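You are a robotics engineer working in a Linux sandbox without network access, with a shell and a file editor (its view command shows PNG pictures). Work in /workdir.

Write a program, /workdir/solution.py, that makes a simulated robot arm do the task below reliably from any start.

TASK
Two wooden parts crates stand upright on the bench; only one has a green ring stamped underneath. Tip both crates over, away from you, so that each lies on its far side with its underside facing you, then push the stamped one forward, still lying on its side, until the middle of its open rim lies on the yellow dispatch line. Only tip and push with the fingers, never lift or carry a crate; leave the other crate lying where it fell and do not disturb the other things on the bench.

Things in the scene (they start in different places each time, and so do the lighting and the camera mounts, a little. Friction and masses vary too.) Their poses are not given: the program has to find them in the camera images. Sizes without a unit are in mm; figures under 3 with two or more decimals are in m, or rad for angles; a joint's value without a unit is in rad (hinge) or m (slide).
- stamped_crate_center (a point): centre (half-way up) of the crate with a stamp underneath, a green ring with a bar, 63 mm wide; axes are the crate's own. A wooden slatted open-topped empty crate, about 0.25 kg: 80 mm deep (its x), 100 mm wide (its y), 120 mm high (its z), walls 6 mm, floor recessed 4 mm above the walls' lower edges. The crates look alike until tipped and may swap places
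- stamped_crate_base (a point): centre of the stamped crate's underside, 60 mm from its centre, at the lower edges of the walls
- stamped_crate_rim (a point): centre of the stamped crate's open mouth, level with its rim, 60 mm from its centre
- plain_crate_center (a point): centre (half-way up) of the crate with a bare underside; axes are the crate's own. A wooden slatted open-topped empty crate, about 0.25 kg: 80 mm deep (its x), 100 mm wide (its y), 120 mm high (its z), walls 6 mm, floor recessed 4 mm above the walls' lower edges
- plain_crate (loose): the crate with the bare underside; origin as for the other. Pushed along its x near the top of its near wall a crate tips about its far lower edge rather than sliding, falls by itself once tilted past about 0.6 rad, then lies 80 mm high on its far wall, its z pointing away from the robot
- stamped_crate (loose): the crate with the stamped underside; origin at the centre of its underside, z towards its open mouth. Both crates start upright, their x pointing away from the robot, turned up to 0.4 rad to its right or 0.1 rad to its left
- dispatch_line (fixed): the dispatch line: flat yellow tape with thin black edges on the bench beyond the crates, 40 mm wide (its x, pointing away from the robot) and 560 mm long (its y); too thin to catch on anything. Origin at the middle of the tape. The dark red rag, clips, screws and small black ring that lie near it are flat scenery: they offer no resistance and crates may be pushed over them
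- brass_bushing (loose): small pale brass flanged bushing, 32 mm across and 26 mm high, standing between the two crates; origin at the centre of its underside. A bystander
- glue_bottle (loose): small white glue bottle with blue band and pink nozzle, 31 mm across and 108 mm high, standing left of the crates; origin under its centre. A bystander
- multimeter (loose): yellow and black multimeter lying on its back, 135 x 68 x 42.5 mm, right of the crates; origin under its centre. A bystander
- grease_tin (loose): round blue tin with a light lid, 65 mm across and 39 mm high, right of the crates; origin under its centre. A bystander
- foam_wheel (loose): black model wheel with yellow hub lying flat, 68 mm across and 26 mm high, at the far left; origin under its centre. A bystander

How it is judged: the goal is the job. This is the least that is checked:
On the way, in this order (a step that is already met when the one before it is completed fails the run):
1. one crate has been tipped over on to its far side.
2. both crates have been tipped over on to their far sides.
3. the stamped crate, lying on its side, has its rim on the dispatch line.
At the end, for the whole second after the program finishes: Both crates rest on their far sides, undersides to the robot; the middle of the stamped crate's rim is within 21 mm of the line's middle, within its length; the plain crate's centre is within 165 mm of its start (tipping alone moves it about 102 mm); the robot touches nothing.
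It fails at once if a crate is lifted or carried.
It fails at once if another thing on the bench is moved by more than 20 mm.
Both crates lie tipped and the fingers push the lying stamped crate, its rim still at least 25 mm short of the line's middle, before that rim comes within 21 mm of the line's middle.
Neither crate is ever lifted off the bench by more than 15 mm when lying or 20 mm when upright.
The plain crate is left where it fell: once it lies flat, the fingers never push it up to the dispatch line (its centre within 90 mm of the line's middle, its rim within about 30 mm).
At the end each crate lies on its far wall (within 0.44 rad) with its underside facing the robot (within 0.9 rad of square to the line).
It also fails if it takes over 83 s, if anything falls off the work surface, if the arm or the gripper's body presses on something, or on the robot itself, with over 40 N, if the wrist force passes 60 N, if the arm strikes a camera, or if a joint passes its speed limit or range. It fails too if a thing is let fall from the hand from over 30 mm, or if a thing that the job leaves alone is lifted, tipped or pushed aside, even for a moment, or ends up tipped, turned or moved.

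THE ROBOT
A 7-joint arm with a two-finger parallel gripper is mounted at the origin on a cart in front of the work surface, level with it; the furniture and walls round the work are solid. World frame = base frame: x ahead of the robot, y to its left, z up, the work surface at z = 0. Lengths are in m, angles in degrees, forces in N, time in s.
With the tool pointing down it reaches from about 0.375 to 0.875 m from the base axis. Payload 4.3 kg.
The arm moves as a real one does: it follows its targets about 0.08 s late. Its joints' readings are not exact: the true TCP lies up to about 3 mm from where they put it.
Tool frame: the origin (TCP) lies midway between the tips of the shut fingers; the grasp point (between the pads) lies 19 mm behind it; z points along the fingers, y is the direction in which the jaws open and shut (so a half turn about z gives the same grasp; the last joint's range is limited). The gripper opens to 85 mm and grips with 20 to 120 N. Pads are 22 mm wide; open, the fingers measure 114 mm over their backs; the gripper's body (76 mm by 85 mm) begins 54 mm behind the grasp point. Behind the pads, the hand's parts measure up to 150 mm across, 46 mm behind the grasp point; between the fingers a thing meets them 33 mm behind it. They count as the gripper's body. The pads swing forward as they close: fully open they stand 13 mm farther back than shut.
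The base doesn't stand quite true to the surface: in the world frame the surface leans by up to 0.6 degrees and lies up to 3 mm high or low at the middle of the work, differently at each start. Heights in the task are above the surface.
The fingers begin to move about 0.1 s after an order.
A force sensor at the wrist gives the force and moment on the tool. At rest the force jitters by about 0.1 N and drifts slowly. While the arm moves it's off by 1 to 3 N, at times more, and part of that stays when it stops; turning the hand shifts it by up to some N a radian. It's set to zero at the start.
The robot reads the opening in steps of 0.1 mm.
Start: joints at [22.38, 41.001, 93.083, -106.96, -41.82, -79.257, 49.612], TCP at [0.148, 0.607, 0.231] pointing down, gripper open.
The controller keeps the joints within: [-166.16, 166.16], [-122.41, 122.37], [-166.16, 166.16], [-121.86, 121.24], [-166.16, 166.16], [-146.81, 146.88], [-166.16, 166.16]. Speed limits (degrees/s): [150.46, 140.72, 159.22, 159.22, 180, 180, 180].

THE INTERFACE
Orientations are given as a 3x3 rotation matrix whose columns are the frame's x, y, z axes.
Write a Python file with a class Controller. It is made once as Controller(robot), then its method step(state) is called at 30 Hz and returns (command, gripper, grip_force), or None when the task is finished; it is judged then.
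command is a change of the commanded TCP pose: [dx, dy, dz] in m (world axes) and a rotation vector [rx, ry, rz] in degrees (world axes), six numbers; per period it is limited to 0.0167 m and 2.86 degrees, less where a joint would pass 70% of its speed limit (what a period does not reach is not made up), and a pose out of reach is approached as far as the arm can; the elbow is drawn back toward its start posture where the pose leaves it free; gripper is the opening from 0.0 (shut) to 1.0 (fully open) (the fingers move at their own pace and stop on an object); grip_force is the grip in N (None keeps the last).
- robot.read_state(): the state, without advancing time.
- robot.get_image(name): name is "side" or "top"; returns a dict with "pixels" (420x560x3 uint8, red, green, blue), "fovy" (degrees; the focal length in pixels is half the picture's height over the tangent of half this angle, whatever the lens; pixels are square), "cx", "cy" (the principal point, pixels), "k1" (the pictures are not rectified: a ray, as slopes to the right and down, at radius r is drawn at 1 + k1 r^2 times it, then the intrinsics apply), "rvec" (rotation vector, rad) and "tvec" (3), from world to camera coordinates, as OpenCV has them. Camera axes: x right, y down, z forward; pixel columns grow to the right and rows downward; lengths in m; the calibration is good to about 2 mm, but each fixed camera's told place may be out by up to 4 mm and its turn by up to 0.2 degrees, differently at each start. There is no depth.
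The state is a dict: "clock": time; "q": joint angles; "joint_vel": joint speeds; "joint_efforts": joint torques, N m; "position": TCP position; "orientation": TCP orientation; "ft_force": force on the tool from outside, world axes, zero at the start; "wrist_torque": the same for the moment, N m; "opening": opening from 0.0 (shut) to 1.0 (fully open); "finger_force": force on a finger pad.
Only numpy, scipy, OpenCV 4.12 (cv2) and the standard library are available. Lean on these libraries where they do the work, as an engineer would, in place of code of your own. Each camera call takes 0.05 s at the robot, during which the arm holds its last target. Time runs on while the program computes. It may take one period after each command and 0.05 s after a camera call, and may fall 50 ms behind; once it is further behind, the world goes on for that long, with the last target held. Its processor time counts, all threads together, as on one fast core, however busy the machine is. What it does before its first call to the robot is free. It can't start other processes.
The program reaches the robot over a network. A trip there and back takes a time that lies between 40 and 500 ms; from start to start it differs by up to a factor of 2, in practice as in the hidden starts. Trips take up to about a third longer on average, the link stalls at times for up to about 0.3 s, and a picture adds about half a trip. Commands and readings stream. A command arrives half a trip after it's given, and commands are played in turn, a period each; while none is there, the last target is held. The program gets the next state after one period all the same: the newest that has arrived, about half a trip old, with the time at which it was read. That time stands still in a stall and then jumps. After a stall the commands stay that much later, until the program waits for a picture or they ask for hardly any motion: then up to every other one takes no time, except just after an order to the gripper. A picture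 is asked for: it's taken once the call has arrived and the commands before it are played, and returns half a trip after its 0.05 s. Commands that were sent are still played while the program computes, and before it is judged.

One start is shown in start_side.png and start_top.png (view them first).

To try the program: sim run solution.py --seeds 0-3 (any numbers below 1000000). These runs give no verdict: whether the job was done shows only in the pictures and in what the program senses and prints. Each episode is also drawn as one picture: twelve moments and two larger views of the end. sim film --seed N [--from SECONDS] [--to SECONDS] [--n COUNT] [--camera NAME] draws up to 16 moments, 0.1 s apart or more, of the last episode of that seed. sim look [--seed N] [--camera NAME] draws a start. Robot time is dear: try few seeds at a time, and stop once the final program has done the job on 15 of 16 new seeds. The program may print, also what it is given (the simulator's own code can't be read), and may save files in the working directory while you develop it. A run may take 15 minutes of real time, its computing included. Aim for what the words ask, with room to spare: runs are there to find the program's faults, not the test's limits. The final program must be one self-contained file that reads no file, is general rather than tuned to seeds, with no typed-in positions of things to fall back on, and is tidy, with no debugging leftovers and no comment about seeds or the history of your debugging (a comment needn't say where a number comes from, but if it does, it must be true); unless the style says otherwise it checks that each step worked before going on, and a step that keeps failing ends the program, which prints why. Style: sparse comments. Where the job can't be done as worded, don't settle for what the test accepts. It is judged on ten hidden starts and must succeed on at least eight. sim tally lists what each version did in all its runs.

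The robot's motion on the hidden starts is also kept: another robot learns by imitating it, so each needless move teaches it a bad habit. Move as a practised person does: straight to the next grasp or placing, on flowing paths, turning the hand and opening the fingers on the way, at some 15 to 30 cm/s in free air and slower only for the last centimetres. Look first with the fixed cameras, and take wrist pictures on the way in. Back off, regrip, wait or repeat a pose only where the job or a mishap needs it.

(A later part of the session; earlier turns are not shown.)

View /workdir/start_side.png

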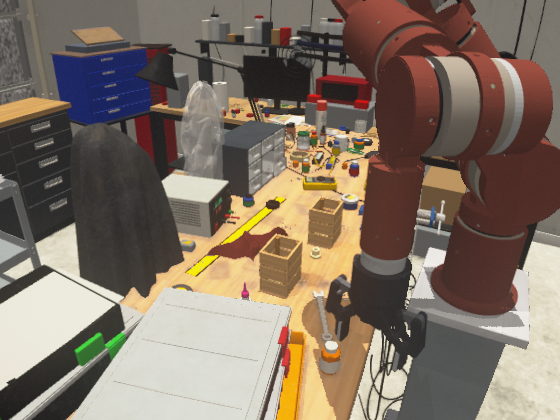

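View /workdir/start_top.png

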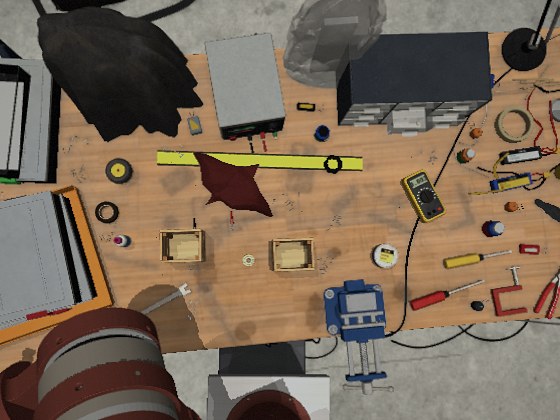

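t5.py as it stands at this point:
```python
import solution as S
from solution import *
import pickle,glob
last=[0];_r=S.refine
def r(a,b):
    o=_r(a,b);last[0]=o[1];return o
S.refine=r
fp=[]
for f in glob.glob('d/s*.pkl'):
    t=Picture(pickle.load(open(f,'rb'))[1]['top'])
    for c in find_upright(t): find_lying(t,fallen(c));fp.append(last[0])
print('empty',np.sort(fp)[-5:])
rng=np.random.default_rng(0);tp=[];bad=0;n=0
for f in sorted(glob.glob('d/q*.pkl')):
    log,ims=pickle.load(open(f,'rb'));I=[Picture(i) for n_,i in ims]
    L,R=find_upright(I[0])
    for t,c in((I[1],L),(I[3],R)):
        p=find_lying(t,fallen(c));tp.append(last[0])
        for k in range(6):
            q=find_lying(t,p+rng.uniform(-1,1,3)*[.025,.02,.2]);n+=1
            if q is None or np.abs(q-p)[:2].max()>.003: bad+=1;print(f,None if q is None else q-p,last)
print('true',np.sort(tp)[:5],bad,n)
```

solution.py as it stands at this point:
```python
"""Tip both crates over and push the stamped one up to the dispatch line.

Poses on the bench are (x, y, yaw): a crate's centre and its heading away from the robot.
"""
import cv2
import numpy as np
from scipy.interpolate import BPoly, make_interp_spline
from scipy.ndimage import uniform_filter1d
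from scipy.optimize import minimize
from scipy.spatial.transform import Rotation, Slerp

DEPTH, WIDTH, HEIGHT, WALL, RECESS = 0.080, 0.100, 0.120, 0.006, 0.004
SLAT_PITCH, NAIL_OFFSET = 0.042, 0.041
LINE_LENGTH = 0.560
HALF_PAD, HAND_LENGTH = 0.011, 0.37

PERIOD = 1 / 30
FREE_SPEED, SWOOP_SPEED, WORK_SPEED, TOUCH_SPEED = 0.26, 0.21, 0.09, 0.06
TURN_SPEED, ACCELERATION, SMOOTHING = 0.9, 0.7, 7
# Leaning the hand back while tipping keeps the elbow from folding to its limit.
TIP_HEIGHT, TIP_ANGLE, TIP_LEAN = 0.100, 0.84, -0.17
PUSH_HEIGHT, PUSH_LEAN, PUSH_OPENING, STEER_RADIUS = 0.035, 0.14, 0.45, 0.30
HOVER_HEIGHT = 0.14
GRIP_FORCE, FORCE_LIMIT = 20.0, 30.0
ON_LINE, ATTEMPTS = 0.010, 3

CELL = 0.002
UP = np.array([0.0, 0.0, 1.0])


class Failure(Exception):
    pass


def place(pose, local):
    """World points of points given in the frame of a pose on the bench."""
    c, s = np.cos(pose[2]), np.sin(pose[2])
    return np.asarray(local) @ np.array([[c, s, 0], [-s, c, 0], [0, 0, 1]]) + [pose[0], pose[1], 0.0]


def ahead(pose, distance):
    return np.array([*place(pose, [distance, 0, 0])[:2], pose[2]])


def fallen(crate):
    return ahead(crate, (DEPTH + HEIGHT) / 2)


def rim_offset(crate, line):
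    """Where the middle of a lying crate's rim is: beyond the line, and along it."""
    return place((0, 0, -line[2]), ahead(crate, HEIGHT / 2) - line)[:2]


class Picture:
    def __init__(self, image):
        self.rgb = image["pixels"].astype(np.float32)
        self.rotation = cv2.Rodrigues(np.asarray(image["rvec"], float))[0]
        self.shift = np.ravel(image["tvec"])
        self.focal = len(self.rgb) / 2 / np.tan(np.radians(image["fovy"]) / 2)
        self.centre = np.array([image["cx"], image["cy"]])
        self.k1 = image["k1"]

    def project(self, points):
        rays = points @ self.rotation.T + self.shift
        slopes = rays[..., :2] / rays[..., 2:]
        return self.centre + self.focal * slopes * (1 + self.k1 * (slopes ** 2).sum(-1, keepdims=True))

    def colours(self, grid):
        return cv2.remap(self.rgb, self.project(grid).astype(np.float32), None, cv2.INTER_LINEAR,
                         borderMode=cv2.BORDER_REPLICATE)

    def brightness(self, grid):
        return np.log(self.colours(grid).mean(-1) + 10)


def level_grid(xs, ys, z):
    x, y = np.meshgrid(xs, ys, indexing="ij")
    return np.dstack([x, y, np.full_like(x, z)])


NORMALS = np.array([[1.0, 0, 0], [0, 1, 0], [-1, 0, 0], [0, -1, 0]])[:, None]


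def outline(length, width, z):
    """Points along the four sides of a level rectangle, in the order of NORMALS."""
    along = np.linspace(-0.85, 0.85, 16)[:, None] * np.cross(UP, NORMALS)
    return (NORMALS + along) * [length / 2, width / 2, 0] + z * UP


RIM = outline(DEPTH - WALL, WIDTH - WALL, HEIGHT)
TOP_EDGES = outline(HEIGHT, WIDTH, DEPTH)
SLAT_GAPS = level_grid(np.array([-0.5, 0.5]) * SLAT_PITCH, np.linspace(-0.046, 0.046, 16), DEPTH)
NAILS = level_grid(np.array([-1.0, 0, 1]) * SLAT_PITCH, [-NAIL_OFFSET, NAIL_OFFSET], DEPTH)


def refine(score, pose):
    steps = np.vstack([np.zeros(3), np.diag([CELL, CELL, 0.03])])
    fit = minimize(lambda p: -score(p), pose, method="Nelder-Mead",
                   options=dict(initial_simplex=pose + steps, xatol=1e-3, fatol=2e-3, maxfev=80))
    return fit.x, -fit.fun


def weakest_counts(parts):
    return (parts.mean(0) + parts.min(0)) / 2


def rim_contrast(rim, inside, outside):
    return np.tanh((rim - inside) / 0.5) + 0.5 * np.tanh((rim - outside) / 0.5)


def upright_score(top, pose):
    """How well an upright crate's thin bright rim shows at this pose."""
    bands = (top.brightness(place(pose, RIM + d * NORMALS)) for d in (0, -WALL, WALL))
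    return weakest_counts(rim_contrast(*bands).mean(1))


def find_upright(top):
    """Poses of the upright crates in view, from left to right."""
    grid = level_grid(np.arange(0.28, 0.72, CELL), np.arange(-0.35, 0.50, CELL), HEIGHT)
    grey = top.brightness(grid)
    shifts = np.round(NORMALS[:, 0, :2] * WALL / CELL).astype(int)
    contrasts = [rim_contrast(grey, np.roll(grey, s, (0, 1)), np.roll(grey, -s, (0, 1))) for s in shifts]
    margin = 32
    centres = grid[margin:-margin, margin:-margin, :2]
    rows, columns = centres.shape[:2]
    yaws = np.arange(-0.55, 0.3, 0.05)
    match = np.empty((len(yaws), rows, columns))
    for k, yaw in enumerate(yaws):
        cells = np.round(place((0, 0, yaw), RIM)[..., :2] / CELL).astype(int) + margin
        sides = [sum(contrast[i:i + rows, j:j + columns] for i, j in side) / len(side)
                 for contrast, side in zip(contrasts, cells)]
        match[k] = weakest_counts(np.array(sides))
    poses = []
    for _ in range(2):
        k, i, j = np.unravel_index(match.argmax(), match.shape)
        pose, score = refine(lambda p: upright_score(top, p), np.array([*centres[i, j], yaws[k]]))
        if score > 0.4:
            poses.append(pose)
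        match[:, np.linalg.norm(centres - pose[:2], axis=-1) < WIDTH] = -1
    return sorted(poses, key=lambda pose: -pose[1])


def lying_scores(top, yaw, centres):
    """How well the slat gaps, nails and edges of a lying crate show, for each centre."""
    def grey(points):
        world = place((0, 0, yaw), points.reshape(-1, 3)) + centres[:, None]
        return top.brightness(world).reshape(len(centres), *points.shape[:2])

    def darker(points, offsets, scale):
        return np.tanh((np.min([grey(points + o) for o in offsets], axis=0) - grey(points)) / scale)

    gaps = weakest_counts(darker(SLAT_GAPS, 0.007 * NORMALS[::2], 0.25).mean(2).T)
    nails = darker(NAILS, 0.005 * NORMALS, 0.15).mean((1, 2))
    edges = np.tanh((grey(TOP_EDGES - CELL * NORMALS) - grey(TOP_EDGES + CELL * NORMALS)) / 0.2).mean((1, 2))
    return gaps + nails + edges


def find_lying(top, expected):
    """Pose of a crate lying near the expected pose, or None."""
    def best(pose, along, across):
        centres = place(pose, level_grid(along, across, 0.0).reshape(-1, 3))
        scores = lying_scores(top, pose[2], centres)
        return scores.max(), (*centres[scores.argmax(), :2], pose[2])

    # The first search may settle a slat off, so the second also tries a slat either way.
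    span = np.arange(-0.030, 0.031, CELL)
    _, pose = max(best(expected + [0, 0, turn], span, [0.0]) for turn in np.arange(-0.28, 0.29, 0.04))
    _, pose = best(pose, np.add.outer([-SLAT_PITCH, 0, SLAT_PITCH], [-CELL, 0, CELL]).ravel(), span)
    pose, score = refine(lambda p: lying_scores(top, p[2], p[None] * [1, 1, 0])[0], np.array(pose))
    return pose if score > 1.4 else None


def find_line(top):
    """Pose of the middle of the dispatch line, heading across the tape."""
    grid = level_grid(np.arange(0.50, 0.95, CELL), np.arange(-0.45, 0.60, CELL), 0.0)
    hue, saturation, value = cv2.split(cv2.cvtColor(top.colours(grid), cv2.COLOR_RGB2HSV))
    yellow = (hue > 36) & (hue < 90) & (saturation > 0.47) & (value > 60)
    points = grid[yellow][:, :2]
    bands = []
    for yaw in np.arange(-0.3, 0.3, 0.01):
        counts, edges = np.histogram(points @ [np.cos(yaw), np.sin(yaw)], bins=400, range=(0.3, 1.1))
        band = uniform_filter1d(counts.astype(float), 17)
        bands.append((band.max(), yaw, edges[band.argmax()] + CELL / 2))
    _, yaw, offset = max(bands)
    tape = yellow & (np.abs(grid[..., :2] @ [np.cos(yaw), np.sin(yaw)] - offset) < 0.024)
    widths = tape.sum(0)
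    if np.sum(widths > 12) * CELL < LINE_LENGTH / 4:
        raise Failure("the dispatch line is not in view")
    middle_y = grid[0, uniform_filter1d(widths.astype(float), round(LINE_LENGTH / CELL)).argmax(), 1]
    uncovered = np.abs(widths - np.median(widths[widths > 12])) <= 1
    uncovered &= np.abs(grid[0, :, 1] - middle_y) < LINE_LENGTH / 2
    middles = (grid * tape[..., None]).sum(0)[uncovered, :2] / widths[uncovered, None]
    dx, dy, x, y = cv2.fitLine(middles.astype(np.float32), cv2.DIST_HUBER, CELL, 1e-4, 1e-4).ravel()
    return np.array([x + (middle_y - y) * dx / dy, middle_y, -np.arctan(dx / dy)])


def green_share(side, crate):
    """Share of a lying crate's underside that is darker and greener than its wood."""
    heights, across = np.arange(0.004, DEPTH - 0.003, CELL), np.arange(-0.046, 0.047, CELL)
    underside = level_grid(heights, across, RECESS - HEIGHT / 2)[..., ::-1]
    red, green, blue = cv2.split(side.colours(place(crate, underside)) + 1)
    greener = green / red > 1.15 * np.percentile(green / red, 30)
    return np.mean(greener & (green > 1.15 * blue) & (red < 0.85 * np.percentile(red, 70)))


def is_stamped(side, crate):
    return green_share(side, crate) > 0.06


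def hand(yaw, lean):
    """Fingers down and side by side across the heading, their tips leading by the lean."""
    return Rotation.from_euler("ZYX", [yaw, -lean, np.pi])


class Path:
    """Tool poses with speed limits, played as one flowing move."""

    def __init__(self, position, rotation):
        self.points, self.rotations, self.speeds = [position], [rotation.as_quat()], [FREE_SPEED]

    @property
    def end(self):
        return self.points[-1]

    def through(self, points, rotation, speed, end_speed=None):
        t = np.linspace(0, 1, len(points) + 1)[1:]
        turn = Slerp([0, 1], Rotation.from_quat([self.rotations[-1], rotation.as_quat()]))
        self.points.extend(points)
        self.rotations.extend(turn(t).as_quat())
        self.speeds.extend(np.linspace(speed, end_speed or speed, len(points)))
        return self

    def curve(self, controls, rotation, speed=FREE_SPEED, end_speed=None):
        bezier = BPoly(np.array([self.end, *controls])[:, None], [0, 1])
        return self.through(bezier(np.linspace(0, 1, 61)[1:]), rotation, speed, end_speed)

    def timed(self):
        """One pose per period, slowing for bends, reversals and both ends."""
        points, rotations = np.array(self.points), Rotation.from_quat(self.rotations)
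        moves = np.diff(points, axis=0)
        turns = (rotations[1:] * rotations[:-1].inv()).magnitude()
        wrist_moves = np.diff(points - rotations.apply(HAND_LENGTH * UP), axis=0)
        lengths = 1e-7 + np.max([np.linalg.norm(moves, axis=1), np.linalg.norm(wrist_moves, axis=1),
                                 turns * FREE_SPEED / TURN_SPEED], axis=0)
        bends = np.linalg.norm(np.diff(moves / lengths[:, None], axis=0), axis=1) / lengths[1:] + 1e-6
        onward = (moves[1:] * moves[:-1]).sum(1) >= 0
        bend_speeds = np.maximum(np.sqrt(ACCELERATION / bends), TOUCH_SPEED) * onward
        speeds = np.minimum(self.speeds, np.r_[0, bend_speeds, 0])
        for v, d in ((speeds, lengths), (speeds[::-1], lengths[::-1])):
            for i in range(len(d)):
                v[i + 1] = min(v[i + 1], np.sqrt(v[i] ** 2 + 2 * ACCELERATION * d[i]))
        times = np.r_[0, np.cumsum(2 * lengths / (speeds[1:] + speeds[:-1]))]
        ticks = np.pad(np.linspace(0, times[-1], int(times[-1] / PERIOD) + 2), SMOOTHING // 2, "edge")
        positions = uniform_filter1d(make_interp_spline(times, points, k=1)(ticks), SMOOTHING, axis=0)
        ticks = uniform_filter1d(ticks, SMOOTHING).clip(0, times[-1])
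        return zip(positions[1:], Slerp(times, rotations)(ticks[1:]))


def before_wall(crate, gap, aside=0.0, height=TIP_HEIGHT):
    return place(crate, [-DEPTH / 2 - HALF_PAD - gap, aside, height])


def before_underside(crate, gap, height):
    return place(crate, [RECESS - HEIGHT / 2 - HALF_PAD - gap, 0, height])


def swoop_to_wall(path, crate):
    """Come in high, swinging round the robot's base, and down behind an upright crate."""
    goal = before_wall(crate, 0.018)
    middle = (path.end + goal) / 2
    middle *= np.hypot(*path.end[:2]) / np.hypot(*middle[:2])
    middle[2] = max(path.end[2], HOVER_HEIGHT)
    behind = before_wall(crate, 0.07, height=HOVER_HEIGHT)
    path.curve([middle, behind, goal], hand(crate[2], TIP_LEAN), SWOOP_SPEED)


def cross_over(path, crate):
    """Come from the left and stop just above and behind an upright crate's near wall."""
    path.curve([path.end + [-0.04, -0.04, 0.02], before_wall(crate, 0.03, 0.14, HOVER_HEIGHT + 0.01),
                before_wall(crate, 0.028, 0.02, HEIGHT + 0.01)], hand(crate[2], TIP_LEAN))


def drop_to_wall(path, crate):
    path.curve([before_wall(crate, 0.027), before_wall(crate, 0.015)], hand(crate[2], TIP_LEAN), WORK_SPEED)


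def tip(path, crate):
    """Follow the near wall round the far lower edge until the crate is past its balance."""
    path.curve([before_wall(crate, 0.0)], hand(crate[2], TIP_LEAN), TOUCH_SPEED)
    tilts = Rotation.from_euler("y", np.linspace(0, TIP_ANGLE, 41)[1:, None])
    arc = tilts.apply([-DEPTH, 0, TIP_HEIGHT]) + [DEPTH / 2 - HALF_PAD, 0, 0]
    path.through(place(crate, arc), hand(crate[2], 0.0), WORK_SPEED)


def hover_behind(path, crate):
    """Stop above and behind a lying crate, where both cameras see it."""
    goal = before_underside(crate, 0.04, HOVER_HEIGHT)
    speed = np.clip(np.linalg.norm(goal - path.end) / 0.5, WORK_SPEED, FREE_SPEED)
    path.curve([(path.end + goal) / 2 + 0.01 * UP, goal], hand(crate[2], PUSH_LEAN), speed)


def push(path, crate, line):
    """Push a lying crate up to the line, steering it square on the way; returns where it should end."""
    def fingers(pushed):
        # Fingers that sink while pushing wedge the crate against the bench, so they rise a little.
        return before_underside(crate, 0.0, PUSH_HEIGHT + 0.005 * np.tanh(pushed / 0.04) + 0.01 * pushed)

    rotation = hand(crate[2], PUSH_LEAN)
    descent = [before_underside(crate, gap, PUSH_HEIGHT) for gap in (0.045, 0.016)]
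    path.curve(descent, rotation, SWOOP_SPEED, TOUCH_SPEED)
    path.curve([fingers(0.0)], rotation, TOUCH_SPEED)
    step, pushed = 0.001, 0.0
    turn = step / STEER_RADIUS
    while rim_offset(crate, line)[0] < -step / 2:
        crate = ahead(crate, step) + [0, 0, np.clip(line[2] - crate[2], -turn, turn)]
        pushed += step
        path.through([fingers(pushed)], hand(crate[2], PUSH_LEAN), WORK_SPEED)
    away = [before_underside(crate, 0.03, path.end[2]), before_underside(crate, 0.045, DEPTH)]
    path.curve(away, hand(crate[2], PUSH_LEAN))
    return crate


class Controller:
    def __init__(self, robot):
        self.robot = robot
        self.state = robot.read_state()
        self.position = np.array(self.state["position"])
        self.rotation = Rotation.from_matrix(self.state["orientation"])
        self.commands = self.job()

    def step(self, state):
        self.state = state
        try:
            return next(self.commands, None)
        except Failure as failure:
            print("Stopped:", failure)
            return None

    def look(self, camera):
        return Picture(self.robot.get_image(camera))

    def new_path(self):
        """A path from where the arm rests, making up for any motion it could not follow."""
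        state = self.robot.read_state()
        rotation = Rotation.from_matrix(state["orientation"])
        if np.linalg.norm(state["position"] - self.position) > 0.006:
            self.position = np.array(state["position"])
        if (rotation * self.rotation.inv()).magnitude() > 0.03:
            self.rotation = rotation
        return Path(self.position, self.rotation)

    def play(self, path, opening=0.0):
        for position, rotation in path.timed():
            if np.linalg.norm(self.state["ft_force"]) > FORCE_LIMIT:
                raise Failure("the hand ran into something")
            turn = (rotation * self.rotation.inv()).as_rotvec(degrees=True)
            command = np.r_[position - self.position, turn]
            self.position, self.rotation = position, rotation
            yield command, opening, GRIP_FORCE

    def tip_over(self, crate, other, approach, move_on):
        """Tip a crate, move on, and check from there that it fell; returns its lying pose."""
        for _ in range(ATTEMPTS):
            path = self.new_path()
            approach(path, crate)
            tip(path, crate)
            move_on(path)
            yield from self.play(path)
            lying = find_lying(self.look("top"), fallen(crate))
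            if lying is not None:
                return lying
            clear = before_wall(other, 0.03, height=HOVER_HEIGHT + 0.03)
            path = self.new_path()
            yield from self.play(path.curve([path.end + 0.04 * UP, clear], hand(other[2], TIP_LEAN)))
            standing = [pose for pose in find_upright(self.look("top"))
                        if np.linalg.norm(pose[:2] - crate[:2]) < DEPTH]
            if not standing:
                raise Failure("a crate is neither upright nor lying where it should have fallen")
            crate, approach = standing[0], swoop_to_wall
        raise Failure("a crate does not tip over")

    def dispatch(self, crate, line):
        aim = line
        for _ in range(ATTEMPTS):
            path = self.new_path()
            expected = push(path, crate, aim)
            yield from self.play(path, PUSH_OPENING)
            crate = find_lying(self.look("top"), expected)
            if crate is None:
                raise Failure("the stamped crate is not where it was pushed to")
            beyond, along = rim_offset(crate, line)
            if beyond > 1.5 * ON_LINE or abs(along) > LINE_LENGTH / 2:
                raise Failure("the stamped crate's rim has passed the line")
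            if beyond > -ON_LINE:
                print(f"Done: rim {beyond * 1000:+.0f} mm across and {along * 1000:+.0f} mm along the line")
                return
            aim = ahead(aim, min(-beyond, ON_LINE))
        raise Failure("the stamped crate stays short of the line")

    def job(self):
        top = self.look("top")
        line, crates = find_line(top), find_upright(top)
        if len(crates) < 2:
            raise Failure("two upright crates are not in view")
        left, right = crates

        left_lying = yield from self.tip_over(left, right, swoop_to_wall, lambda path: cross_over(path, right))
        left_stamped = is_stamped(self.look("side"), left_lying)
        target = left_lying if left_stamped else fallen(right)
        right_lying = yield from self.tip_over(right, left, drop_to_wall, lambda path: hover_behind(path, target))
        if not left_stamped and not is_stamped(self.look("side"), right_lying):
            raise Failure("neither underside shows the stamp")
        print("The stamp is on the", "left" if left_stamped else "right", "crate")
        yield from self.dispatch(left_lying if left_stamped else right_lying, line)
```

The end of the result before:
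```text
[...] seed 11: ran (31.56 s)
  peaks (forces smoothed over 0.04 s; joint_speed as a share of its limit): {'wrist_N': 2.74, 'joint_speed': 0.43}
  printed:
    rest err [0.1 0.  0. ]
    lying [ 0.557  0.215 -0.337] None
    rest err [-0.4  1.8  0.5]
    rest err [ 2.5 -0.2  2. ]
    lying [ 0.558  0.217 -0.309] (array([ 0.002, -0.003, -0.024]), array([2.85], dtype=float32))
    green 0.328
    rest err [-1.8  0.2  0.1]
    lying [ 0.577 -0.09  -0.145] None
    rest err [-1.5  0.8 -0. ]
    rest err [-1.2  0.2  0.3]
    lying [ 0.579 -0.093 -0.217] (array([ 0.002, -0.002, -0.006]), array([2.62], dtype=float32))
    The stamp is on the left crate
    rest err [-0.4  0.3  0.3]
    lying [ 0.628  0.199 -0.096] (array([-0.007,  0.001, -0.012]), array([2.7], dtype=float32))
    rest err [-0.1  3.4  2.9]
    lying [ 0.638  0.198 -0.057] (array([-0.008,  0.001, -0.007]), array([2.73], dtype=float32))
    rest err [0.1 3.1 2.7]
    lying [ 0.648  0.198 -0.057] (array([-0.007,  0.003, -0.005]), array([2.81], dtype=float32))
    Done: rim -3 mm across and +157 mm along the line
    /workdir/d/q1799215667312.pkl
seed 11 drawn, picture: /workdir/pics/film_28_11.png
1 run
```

```bash
cd /workdir; python3 - <<'E'
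s=open('solution.py').read()
a=s.index('def lying_scores');b=s.index('def find_line')
s=s[:a]+'''def lying_score(grey):
    """How well a lying crate's slat gaps, nails and edges show; grey gives the brightness at its points."""
    def darker(points, offsets, scale):
        return np.tanh((np.min([grey(points + o) for o in offsets], axis=0) - grey(points)) / scale)

    gaps = weakest_counts(darker(SLAT_GAPS, WALL * NORMALS[::2], 0.25).mean(1))
    nails = darker(NAILS, WALL * NORMALS, 0.15).mean((0, 1))
    edges = np.tanh((grey(TOP_EDGES - CELL * NORMALS) - grey(TOP_EDGES + CELL * NORMALS)) / 0.2)
    return gaps + nails + edges.mean((0, 1))


def find_lying(top, expected):
    """Pose of a crate lying near the expected pose, or None."""
    along, across, margin = 22, 13, 34
    xs, ys = (np.arange(-n - margin, n + margin + 1) * CELL for n in (along, across))
    candidates = []
    for turn in np.arange(-0.25, 0.26, 0.05):
        grid = place(expected + [0, 0, turn], level_grid(xs, ys, DEPTH))
        shifted = sliding_window_view(top.brightness(grid), (2 * along + 1, 2 * across + 1))

        def grey(points):
            cells = np.round(points / CELL + 0.01).astype(int) + margin
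            return shifted[cells[..., 0], cells[..., 1]]

        scores = lying_score(grey)
        i, j = np.unravel_index(scores.argmax(), scores.shape)
        candidates.append((scores[i, j], *grid[i + margin, j + margin, :2], expected[2] + turn))
    pose, score = refine(lambda p: lying_score(lambda points: top.brightness(place(p, points))),
                         np.array(max(candidates)[1:]))
    return pose if score > 1.4 else None


'''+s[b:]
s=s.replace("import numpy as np\n","import numpy as np\nfrom numpy.lib.stride_tricks import sliding_window_view\n")
open('solution.py','w').write(s)
E
sed -i 's/^    L,R=find_upright(I\[0\])/    if "667312" in f: continue\n&/' t5.py; cat >> t5.py <<'E'
import time;t0=time.process_time();find_lying(t,p);print(time.process_time()-t0)
E
python3 t5.py
```

```text
empty [0.34473085 0.38786092 0.39111033 0.44478437 0.45455158]
true [2.20347595 2.35497904 2.46490002 2.52539444 2.56917953] 0 156
0.05380180299999893
```

```bash
cd /workdir; sed -n '1,30p;185,400p' solution.py; awk 'length>120' solution.py; sim run solution.py --seeds 100-107
```

```text
"""Tip both crates over and push the stamped one up to the dispatch line.

Poses on the bench are (x, y, yaw): a crate's centre and its heading away from the robot.
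"""
import cv2
import numpy as np
from numpy.lib.stride_tricks import sliding_window_view
from scipy.interpolate import BPoly, make_interp_spline
from scipy.ndimage import uniform_filter1d
from scipy.optimize import minimize
from scipy.spatial.transform import Rotation, Slerp

DEPTH, WIDTH, HEIGHT, WALL, RECESS = 0.080, 0.100, 0.120, 0.006, 0.004
SLAT_PITCH, NAIL_OFFSET = 0.042, 0.041
LINE_LENGTH = 0.560
HALF_PAD, HAND_LENGTH = 0.011, 0.37

PERIOD = 1 / 30
FREE_SPEED, SWOOP_SPEED, WORK_SPEED, TOUCH_SPEED = 0.26, 0.21, 0.09, 0.06
TURN_SPEED, ACCELERATION, SMOOTHING = 0.9, 0.7, 7
# Leaning the hand back while tipping keeps the elbow from folding to its limit.
TIP_HEIGHT, TIP_ANGLE, TIP_LEAN = 0.100, 0.84, -0.17
PUSH_HEIGHT, PUSH_LEAN, PUSH_OPENING, STEER_RADIUS = 0.035, 0.14, 0.45, 0.30
HOVER_HEIGHT = 0.14
GRIP_FORCE, FORCE_LIMIT = 20.0, 30.0
ON_LINE, ATTEMPTS = 0.010, 3

CELL = 0.002
UP = np.array([0.0, 0.0, 1.0])

        band = uniform_filter1d(counts.astype(float), 17)
        bands.append((band.max(), yaw, edges[band.argmax()] + CELL / 2))
    _, yaw, offset = max(bands)
    tape = yellow & (np.abs(grid[..., :2] @ [np.cos(yaw), np.sin(yaw)] - offset) < 0.024)
    widths = tape.sum(0)
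    if np.sum(widths > 12) * CELL < LINE_LENGTH / 4:
        raise Failure("the dispatch line is not in view")
    middle_y = grid[0, uniform_filter1d(widths.astype(float), round(LINE_LENGTH / CELL)).argmax(), 1]
    uncovered = np.abs(widths - np.median(widths[widths > 12])) <= 1
    uncovered &= np.abs(grid[0, :, 1] - middle_y) < LINE_LENGTH / 2
    middles = (grid * tape[..., None]).sum(0)[uncovered, :2] / widths[uncovered, None]
    dx, dy, x, y = cv2.fitLine(middles.astype(np.float32), cv2.DIST_HUBER, CELL, 1e-4, 1e-4).ravel()
    return np.array([x + (middle_y - y) * dx / dy, middle_y, -np.arctan(dx / dy)])


def green_share(side, crate):
    """Share of a lying crate's underside that is darker and greener than its wood."""
    heights, across = np.arange(0.004, DEPTH - 0.003, CELL), np.arange(-0.046, 0.047, CELL)
    underside = level_grid(heights, across, RECESS - HEIGHT / 2)[..., ::-1]
    red, green, blue = cv2.split(side.colours(place(crate, underside)) + 1)
    greener = green / red > 1.15 * np.percentile(green / red, 30)
    return np.mean(greener & (green > 1.15 * blue) & (red < 0.85 * np.percentile(red, 70)))


def is_stamped(side, crate):
    return green_share(side, crate) > 0.06


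def hand(yaw, lean):
    """Fingers down and side by side across the heading, their tips leading by the lean."""
    return Rotation.from_euler("ZYX", [yaw, -lean, np.pi])


class Path:
    """Tool poses with speed limits, played as one flowing move."""

    def __init__(self, position, rotation):
        self.points, self.rotations, self.speeds = [position], [rotation.as_quat()], [FREE_SPEED]

    @property
    def end(self):
        return self.points[-1]

    def through(self, points, rotation, speed, end_speed=None):
        t = np.linspace(0, 1, len(points) + 1)[1:]
        turn = Slerp([0, 1], Rotation.from_quat([self.rotations[-1], rotation.as_quat()]))
        self.points.extend(points)
        self.rotations.extend(turn(t).as_quat())
        self.speeds.extend(np.linspace(speed, end_speed or speed, len(points)))
        return self

    def curve(self, controls, rotation, speed=FREE_SPEED, end_speed=None):
        bezier = BPoly(np.array([self.end, *controls])[:, None], [0, 1])
        return self.through(bezier(np.linspace(0, 1, 61)[1:]), rotation, speed, end_speed)

    def timed(self):
        """One pose per period, slowing for bends, reversals and both ends."""
        points, rotations = np.array(self.points), Rotation.from_quat(self.rotations)
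        moves = np.diff(points, axis=0)
        turns = (rotations[1:] * rotations[:-1].inv()).magnitude()
        wrist_moves = np.diff(points - rotations.apply(HAND_LENGTH * UP), axis=0)
        lengths = 1e-7 + np.max([np.linalg.norm(moves, axis=1), np.linalg.norm(wrist_moves, axis=1),
                                 turns * FREE_SPEED / TURN_SPEED], axis=0)
        bends = np.linalg.norm(np.diff(moves / lengths[:, None], axis=0), axis=1) / lengths[1:] + 1e-6
        onward = (moves[1:] * moves[:-1]).sum(1) >= 0
        bend_speeds = np.maximum(np.sqrt(ACCELERATION / bends), TOUCH_SPEED) * onward
        speeds = np.minimum(self.speeds, np.r_[0, bend_speeds, 0])
        for v, d in ((speeds, lengths), (speeds[::-1], lengths[::-1])):
            for i in range(len(d)):
                v[i + 1] = min(v[i + 1], np.sqrt(v[i] ** 2 + 2 * ACCELERATION * d[i]))
        times = np.r_[0, np.cumsum(2 * lengths / (speeds[1:] + speeds[:-1]))]
        ticks = np.pad(np.linspace(0, times[-1], int(times[-1] / PERIOD) + 2), SMOOTHING // 2, "edge")
        positions = uniform_filter1d(make_interp_spline(times, points, k=1)(ticks), SMOOTHING, axis=0)
        ticks = uniform_filter1d(ticks, SMOOTHING).clip(0, times[-1])
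        return zip(positions[1:], Slerp(times, rotations)(ticks[1:]))


def before_wall(crate, gap, aside=0.0, height=TIP_HEIGHT):
    return place(crate, [-DEPTH / 2 - HALF_PAD - gap, aside, height])


def before_underside(crate, gap, height):
    return place(crate, [RECESS - HEIGHT / 2 - HALF_PAD - gap, 0, height])


def swoop_to_wall(path, crate):
    """Come in high, swinging round the robot's base, and down behind an upright crate."""
    goal = before_wall(crate, 0.018)
    middle = (path.end + goal) / 2
    middle *= np.hypot(*path.end[:2]) / np.hypot(*middle[:2])
    middle[2] = max(path.end[2], HOVER_HEIGHT)
    behind = before_wall(crate, 0.07, height=HOVER_HEIGHT)
    path.curve([middle, behind, goal], hand(crate[2], TIP_LEAN), SWOOP_SPEED)


def cross_over(path, crate):
    """Come from the left and stop just above and behind an upright crate's near wall."""
    path.curve([path.end + [-0.04, -0.04, 0.02], before_wall(crate, 0.03, 0.14, HOVER_HEIGHT + 0.01),
                before_wall(crate, 0.028, 0.02, HEIGHT + 0.01)], hand(crate[2], TIP_LEAN))


def drop_to_wall(path, crate):
    path.curve([before_wall(crate, 0.027), before_wall(crate, 0.015)], hand(crate[2], TIP_LEAN), WORK_SPEED)


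def tip(path, crate):
    """Follow the near wall round the far lower edge until the crate is past its balance."""
    path.curve([before_wall(crate, 0.0)], hand(crate[2], TIP_LEAN), TOUCH_SPEED)
    tilts = Rotation.from_euler("y", np.linspace(0, TIP_ANGLE, 41)[1:, None])
    arc = tilts.apply([-DEPTH, 0, TIP_HEIGHT]) + [DEPTH / 2 - HALF_PAD, 0, 0]
    path.through(place(crate, arc), hand(crate[2], 0.0), WORK_SPEED)


def hover_behind(path, crate):
    """Stop above and behind a lying crate, where both cameras see it."""
    goal = before_underside(crate, 0.04, HOVER_HEIGHT)
    speed = np.clip(np.linalg.norm(goal - path.end) / 0.5, WORK_SPEED, FREE_SPEED)
    path.curve([(path.end + goal) / 2 + 0.01 * UP, goal], hand(crate[2], PUSH_LEAN), speed)


def push(path, crate, line):
    """Push a lying crate up to the line, steering it square on the way; returns where it should end."""
    def fingers(pushed):
        # Fingers that sink while pushing wedge the crate against the bench, so they rise a little.
        return before_underside(crate, 0.0, PUSH_HEIGHT + 0.005 * np.tanh(pushed / 0.04) + 0.01 * pushed)

    rotation = hand(crate[2], PUSH_LEAN)
    descent = [before_underside(crate, gap, PUSH_HEIGHT) for gap in (0.045, 0.016)]
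    path.curve(descent, rotation, SWOOP_SPEED, TOUCH_SPEED)
    path.curve([fingers(0.0)], rotation, TOUCH_SPEED)
    step, pushed = 0.001, 0.0
    turn = step / STEER_RADIUS
    while rim_offset(crate, line)[0] < -step / 2:
        crate = ahead(crate, step) + [0, 0, np.clip(line[2] - crate[2], -turn, turn)]
        pushed += step
        path.through([fingers(pushed)], hand(crate[2], PUSH_LEAN), WORK_SPEED)
    away = [before_underside(crate, 0.03, path.end[2]), before_underside(crate, 0.045, DEPTH)]
    path.curve(away, hand(crate[2], PUSH_LEAN))
    return crate


class Controller:
    def __init__(self, robot):
        self.robot = robot
        self.state = robot.read_state()
        self.position = np.array(self.state["position"])
        self.rotation = Rotation.from_matrix(self.state["orientation"])
        self.commands = self.job()

    def step(self, state):
        self.state = state
        try:
            return next(self.commands, None)
        except Failure as failure:
            print("Stopped:", failure)
            return None

    def look(self, camera):
        return Picture(self.robot.get_image(camera))

    def new_path(self):
        """A path from where the arm rests, making up for any motion it could not follow."""
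        state = self.robot.read_state()
        rotation = Rotation.from_matrix(state["orientation"])
        if np.linalg.norm(state["position"] - self.position) > 0.006:
            self.position = np.array(state["position"])
        if (rotation * self.rotation.inv()).magnitude() > 0.03:
            self.rotation = rotation
        return Path(self.position, self.rotation)

    def play(self, path, opening=0.0):
        for position, rotation in path.timed():
            if np.linalg.norm(self.state["ft_force"]) > FORCE_LIMIT:
                raise Failure("the hand ran into something")
            turn = (rotation * self.rotation.inv()).as_rotvec(degrees=True)
            command = np.r_[position - self.position, turn]
            self.position, self.rotation = position, rotation
            yield command, opening, GRIP_FORCE

    def tip_over(self, crate, other, approach, move_on):
        """Tip a crate, move on, and check from there that it fell; returns its lying pose."""
        for _ in range(ATTEMPTS):
            path = self.new_path()
            approach(path, crate)
            tip(path, crate)
            move_on(path)
            yield from self.play(path)
            lying = find_lying(self.look("top"), fallen(crate))
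            if lying is not None:
                return lying
            clear = before_wall(other, 0.03, height=HOVER_HEIGHT + 0.03)
            path = self.new_path()
            yield from self.play(path.curve([path.end + 0.04 * UP, clear], hand(other[2], TIP_LEAN)))
            standing = [pose for pose in find_upright(self.look("top"))
                        if np.linalg.norm(pose[:2] - crate[:2]) < DEPTH]
            if not standing:
                raise Failure("a crate is neither upright nor lying where it should have fallen")
            crate, approach = standing[0], swoop_to_wall
        raise Failure("a crate does not tip over")

    def dispatch(self, crate, line):
        aim = line
        for _ in range(ATTEMPTS):
            path = self.new_path()
            expected = push(path, crate, aim)
            yield from self.play(path, PUSH_OPENING)
            crate = find_lying(self.look("top"), expected)
            if crate is None:
                raise Failure("the stamped crate is not where it was pushed to")
            beyond, along = rim_offset(crate, line)
            if beyond > 1.5 * ON_LINE or abs(along) > LINE_LENGTH / 2:
                raise Failure("the stamped crate's rim has passed the line")
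            if beyond > -ON_LINE:
                print(f"Done: rim {beyond * 1000:+.0f} mm across and {along * 1000:+.0f} mm along the line")
                return
            aim = ahead(aim, min(-beyond, ON_LINE))
seed 100: ran (15.82 s, 0.05 s of it while the program computed)
  peaks (forces smoothed over 0.04 s; joint_speed as a share of its limit): {'wrist_N': 3.34, 'joint_speed': 0.51}
  printed:
    The stamp is on the left crate
    Done: rim -2 mm across and +174 mm along the line
seed 101: ran (15.42 s, 0.05 s of it while the program computed)
  peaks (forces smoothed over 0.04 s; joint_speed as a share of its limit): {'wrist_N': 3.57, 'joint_speed': 0.48}
  printed:
    The stamp is on the right crate
    Done: rim +0 mm across and -175 mm along the line
seed 102: ran (14.68 s)
  peaks (forces smoothed over 0.04 s; joint_speed as a share of its limit): {'wrist_N': 2.13, 'joint_speed': 0.44}
  printed:
    The stamp is on the right crate
    Done: rim +2 mm across and -174 mm along the line
seed 103: ran (15.24 s)
  peaks (forces smoothed over 0.04 s; joint_speed as a share of its limit): {'wrist_N': 2.63, 'joint_speed': 0.52}
  printed:
    The stamp is on the left crate
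    Done: rim -1 mm across and +140 mm along the line
seed 104: ran (15.35 s)
  peaks (forces smoothed over 0.04 s; joint_speed as a share of its limit): {'wrist_N': 2.5, 'joint_speed': 0.48}
  printed:
    The stamp is on the left crate
    Done: rim -4 mm across and +154 mm along the line
seed 105: ran (15.25 s)
  peaks (forces smoothed over 0.04 s; joint_speed as a share of its limit): {'wrist_N': 2.91, 'joint_speed': 0.54}
  printed:
    The stamp is on the right crate
    Done: rim +1 mm across and -183 mm along the line
seed 106: ran (16.16 s)
  peaks (forces smoothed over 0.04 s; joint_speed as a share of its limit): {'wrist_N': 3.54, 'joint_speed': 0.47}
  printed:
    The stamp is on the left crate
    Done: rim -4 mm across and +110 mm along the line
seed 107: ran (15.4 s)
  peaks (forces smoothed over 0.04 s; joint_speed as a share of its limit): {'wrist_N': 2.46, 'joint_speed': 0.5}
  printed:
    The stamp is on the right crate
    Done: rim +0 mm across and -81 mm along the line
seed 100 drawn, picture: /workdir/pics/film_36_100.png
seed 101 drawn, picture: /workdir/pics/film_36_101.png
seed 102 drawn, picture: /workdir/pics/film_36_102.png
seed 103 drawn, picture: /workdir/pics/film_36_103.png
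seed 104 drawn, picture: /workdir/pics/film_36_104.png
seed 105 drawn, picture: /workdir/pics/film_36_105.png
seed 106 drawn, picture: /workdir/pics/film_36_106.png
seed 107 drawn, picture: /workdir/pics/film_36_107.png
8 run
```

```bash
cd /workdir; sed -i "s/^# Leaning the hand back while tipping.*/# Leaning the hand back while tipping keeps the wrist clear of the arm's inner limit of reach./" solution.py; sim run solution.py --seeds 108-115 | grep -v drawn; python3 - <<'E'
import cv2,glob,numpy as np
F=[sorted(glob.glob(f'/workdir/pics/film_*_{s}.png'))[-1] for s in range(100,116)]
I=[cv2.imread(f) for f in F]
for n,c,k in(('T',np.s_[795:1010,100:480],1.3),('H',np.s_[840:1020,780:1020],2)):
    A=[cv2.resize(i[c],None,fx=k,fy=k) for i in I]
    cv2.imwrite(f'/workdir/pics/{n}.png',np.vstack([np.hstack(A[i:i+4]) for i in range(0,16,4)]))
E
sim tally
```

View /workdir/pics/T.png

View /workdir/pics/H.png

```text
seed 108: ran (15.2 s, 0.05 s of it while the program computed)
  peaks (forces smoothed over 0.04 s; joint_speed as a share of its limit): {'wrist_N': 2.01, 'joint_speed': 0.56}
  printed:
    The stamp is on the right crate
    Done: rim -1 mm across and -119 mm along the line
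seed 109: ran (15.6 s, 0.05 s of it while the program computed)
  peaks (forces smoothed over 0.04 s; joint_speed as a share of its limit): {'wrist_N': 2.38, 'joint_speed': 0.54}
  printed:
    The stamp is on the left crate
    Done: rim -4 mm across and +109 mm along the line
seed 110: ran (15.99 s, 0.05 s of it while the program computed)
  peaks (forces smoothed over 0.04 s; joint_speed as a share of its limit): {'wrist_N': 2.82, 'joint_speed': 0.53}
  printed:
    The stamp is on the left crate
    Done: rim -6 mm across and +198 mm along the line
seed 111: ran (15.16 s, 0.06 s of it while the program computed)
  peaks (forces smoothed over 0.04 s; joint_speed as a share of its limit): {'wrist_N': 1.9, 'joint_speed': 0.57}
  printed:
    The stamp is on the left crate
    Done: rim +0 mm across and +157 mm along the line
seed 112: ran (15.15 s)
  peaks (forces smoothed over 0.04 s; joint_speed as a share of its limit): {'wrist_N': 3.06, 'joint_speed': 0.5}
  printed:
    The stamp is on the left crate
    Done: rim -1 mm across and +112 mm along the line
seed 113: ran (14.82 s)
  peaks (forces smoothed over 0.04 s; joint_speed as a share of its limit): {'wrist_N': 3.39, 'joint_speed': 0.41}
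  printed:
    The stamp is on the right crate
    Done: rim +2 mm across and -148 mm along the line
seed 114: ran (15.76 s)
  peaks (forces smoothed over 0.04 s; joint_speed as a share of its limit): {'wrist_N': 1.57, 'joint_speed': 0.5}
  printed:
    The stamp is on the left crate
    Done: rim -8 mm across and +185 mm along the line
seed 115: ran (15.26 s)
  peaks (forces smoothed over 0.04 s; joint_speed as a share of its limit): {'wrist_N': 2.2, 'joint_speed': 0.53}
  printed:
    The stamp is on the right crate
    Done: rim -2 mm across and -160 mm along the line
8 run
version 1, probe.py: 2 runs, on seeds 0-1; peak wrist force 0 N, highest fall 0 mm, largest shift of a thing to be left alone 0 mm
version 2, probe.py: 10 runs, on seeds 2-11; peak wrist force 0 N, highest fall 0 mm, largest shift of a thing to be left alone 0 mm
version 3, dev.py: 2 runs, on seeds 0-1; peak wrist force 132 N, highest fall 2 mm, largest shift of a thing to be left alone 0 mm
version 4, dev.py: 4 runs, on seeds 1-4; peak wrist force 34 N, highest fall 3 mm, largest shift of a thing to be left alone 0 mm
version 5, dev.py: 3 runs, on seeds 1-3; peak wrist force 6 N, highest fall 2 mm, largest shift of a thing to be left alone 0 mm
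version 6, dev.py: 6 runs, on seeds 5-10; peak wrist force 3 N, highest fall 2 mm, largest shift of a thing to be left alone 0 mm
version 7, dev2.py: 1 runs, on seeds 11; peak wrist force 3 N, highest fall 1 mm, largest shift of a thing to be left alone 0 mm
version 8, solution.py: 8 runs, on seeds 100-107; peak wrist force 4 N, highest fall 2 mm, largest shift of a thing to be left alone 0 mm
version 9, solution.py as it stands: 8 runs, on seeds 108-115; peak wrist force 3 N, highest fall 2 mm, largest shift of a thing to be left alone 0 mm
```

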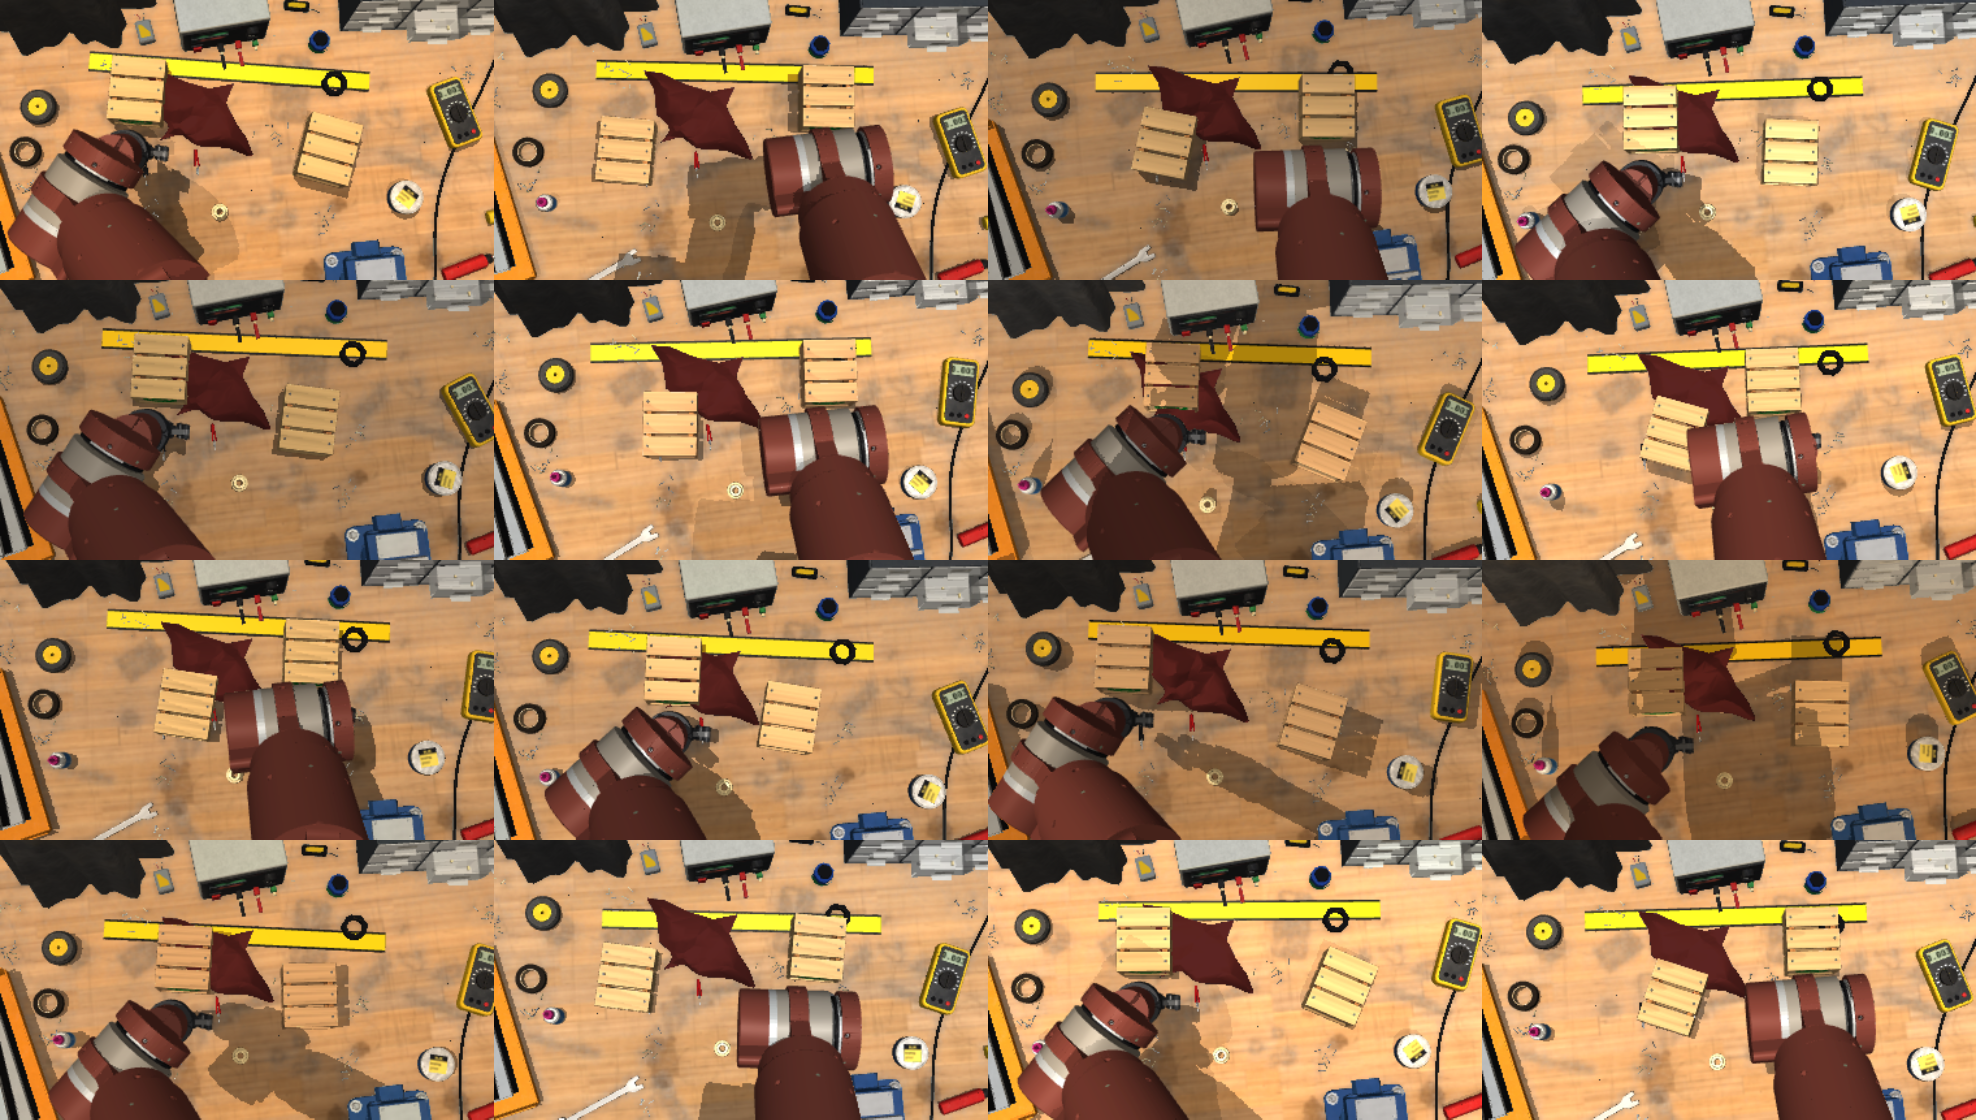

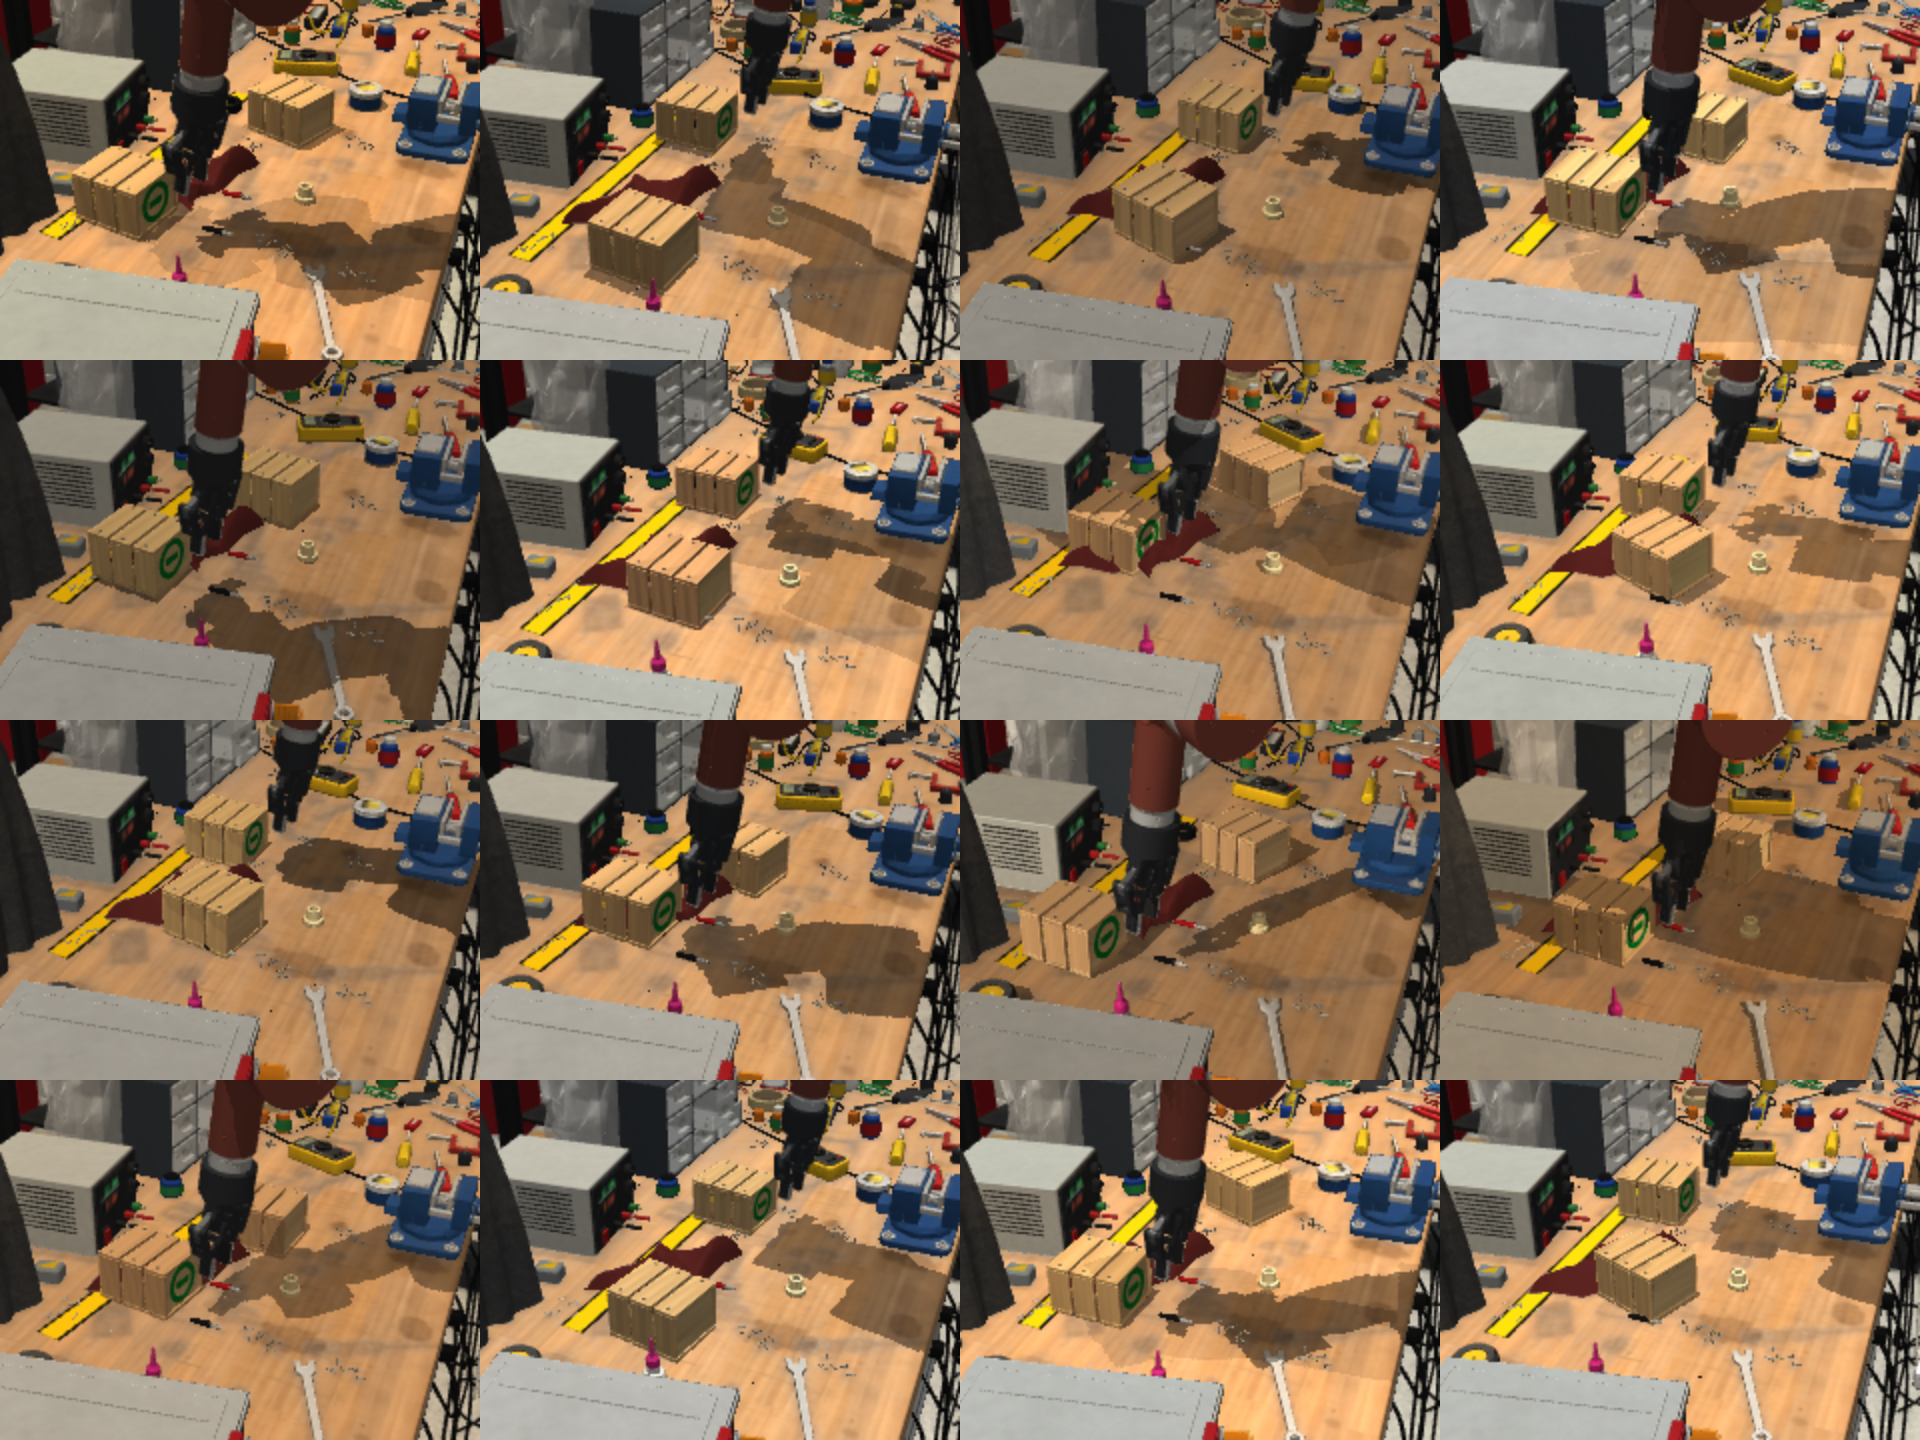

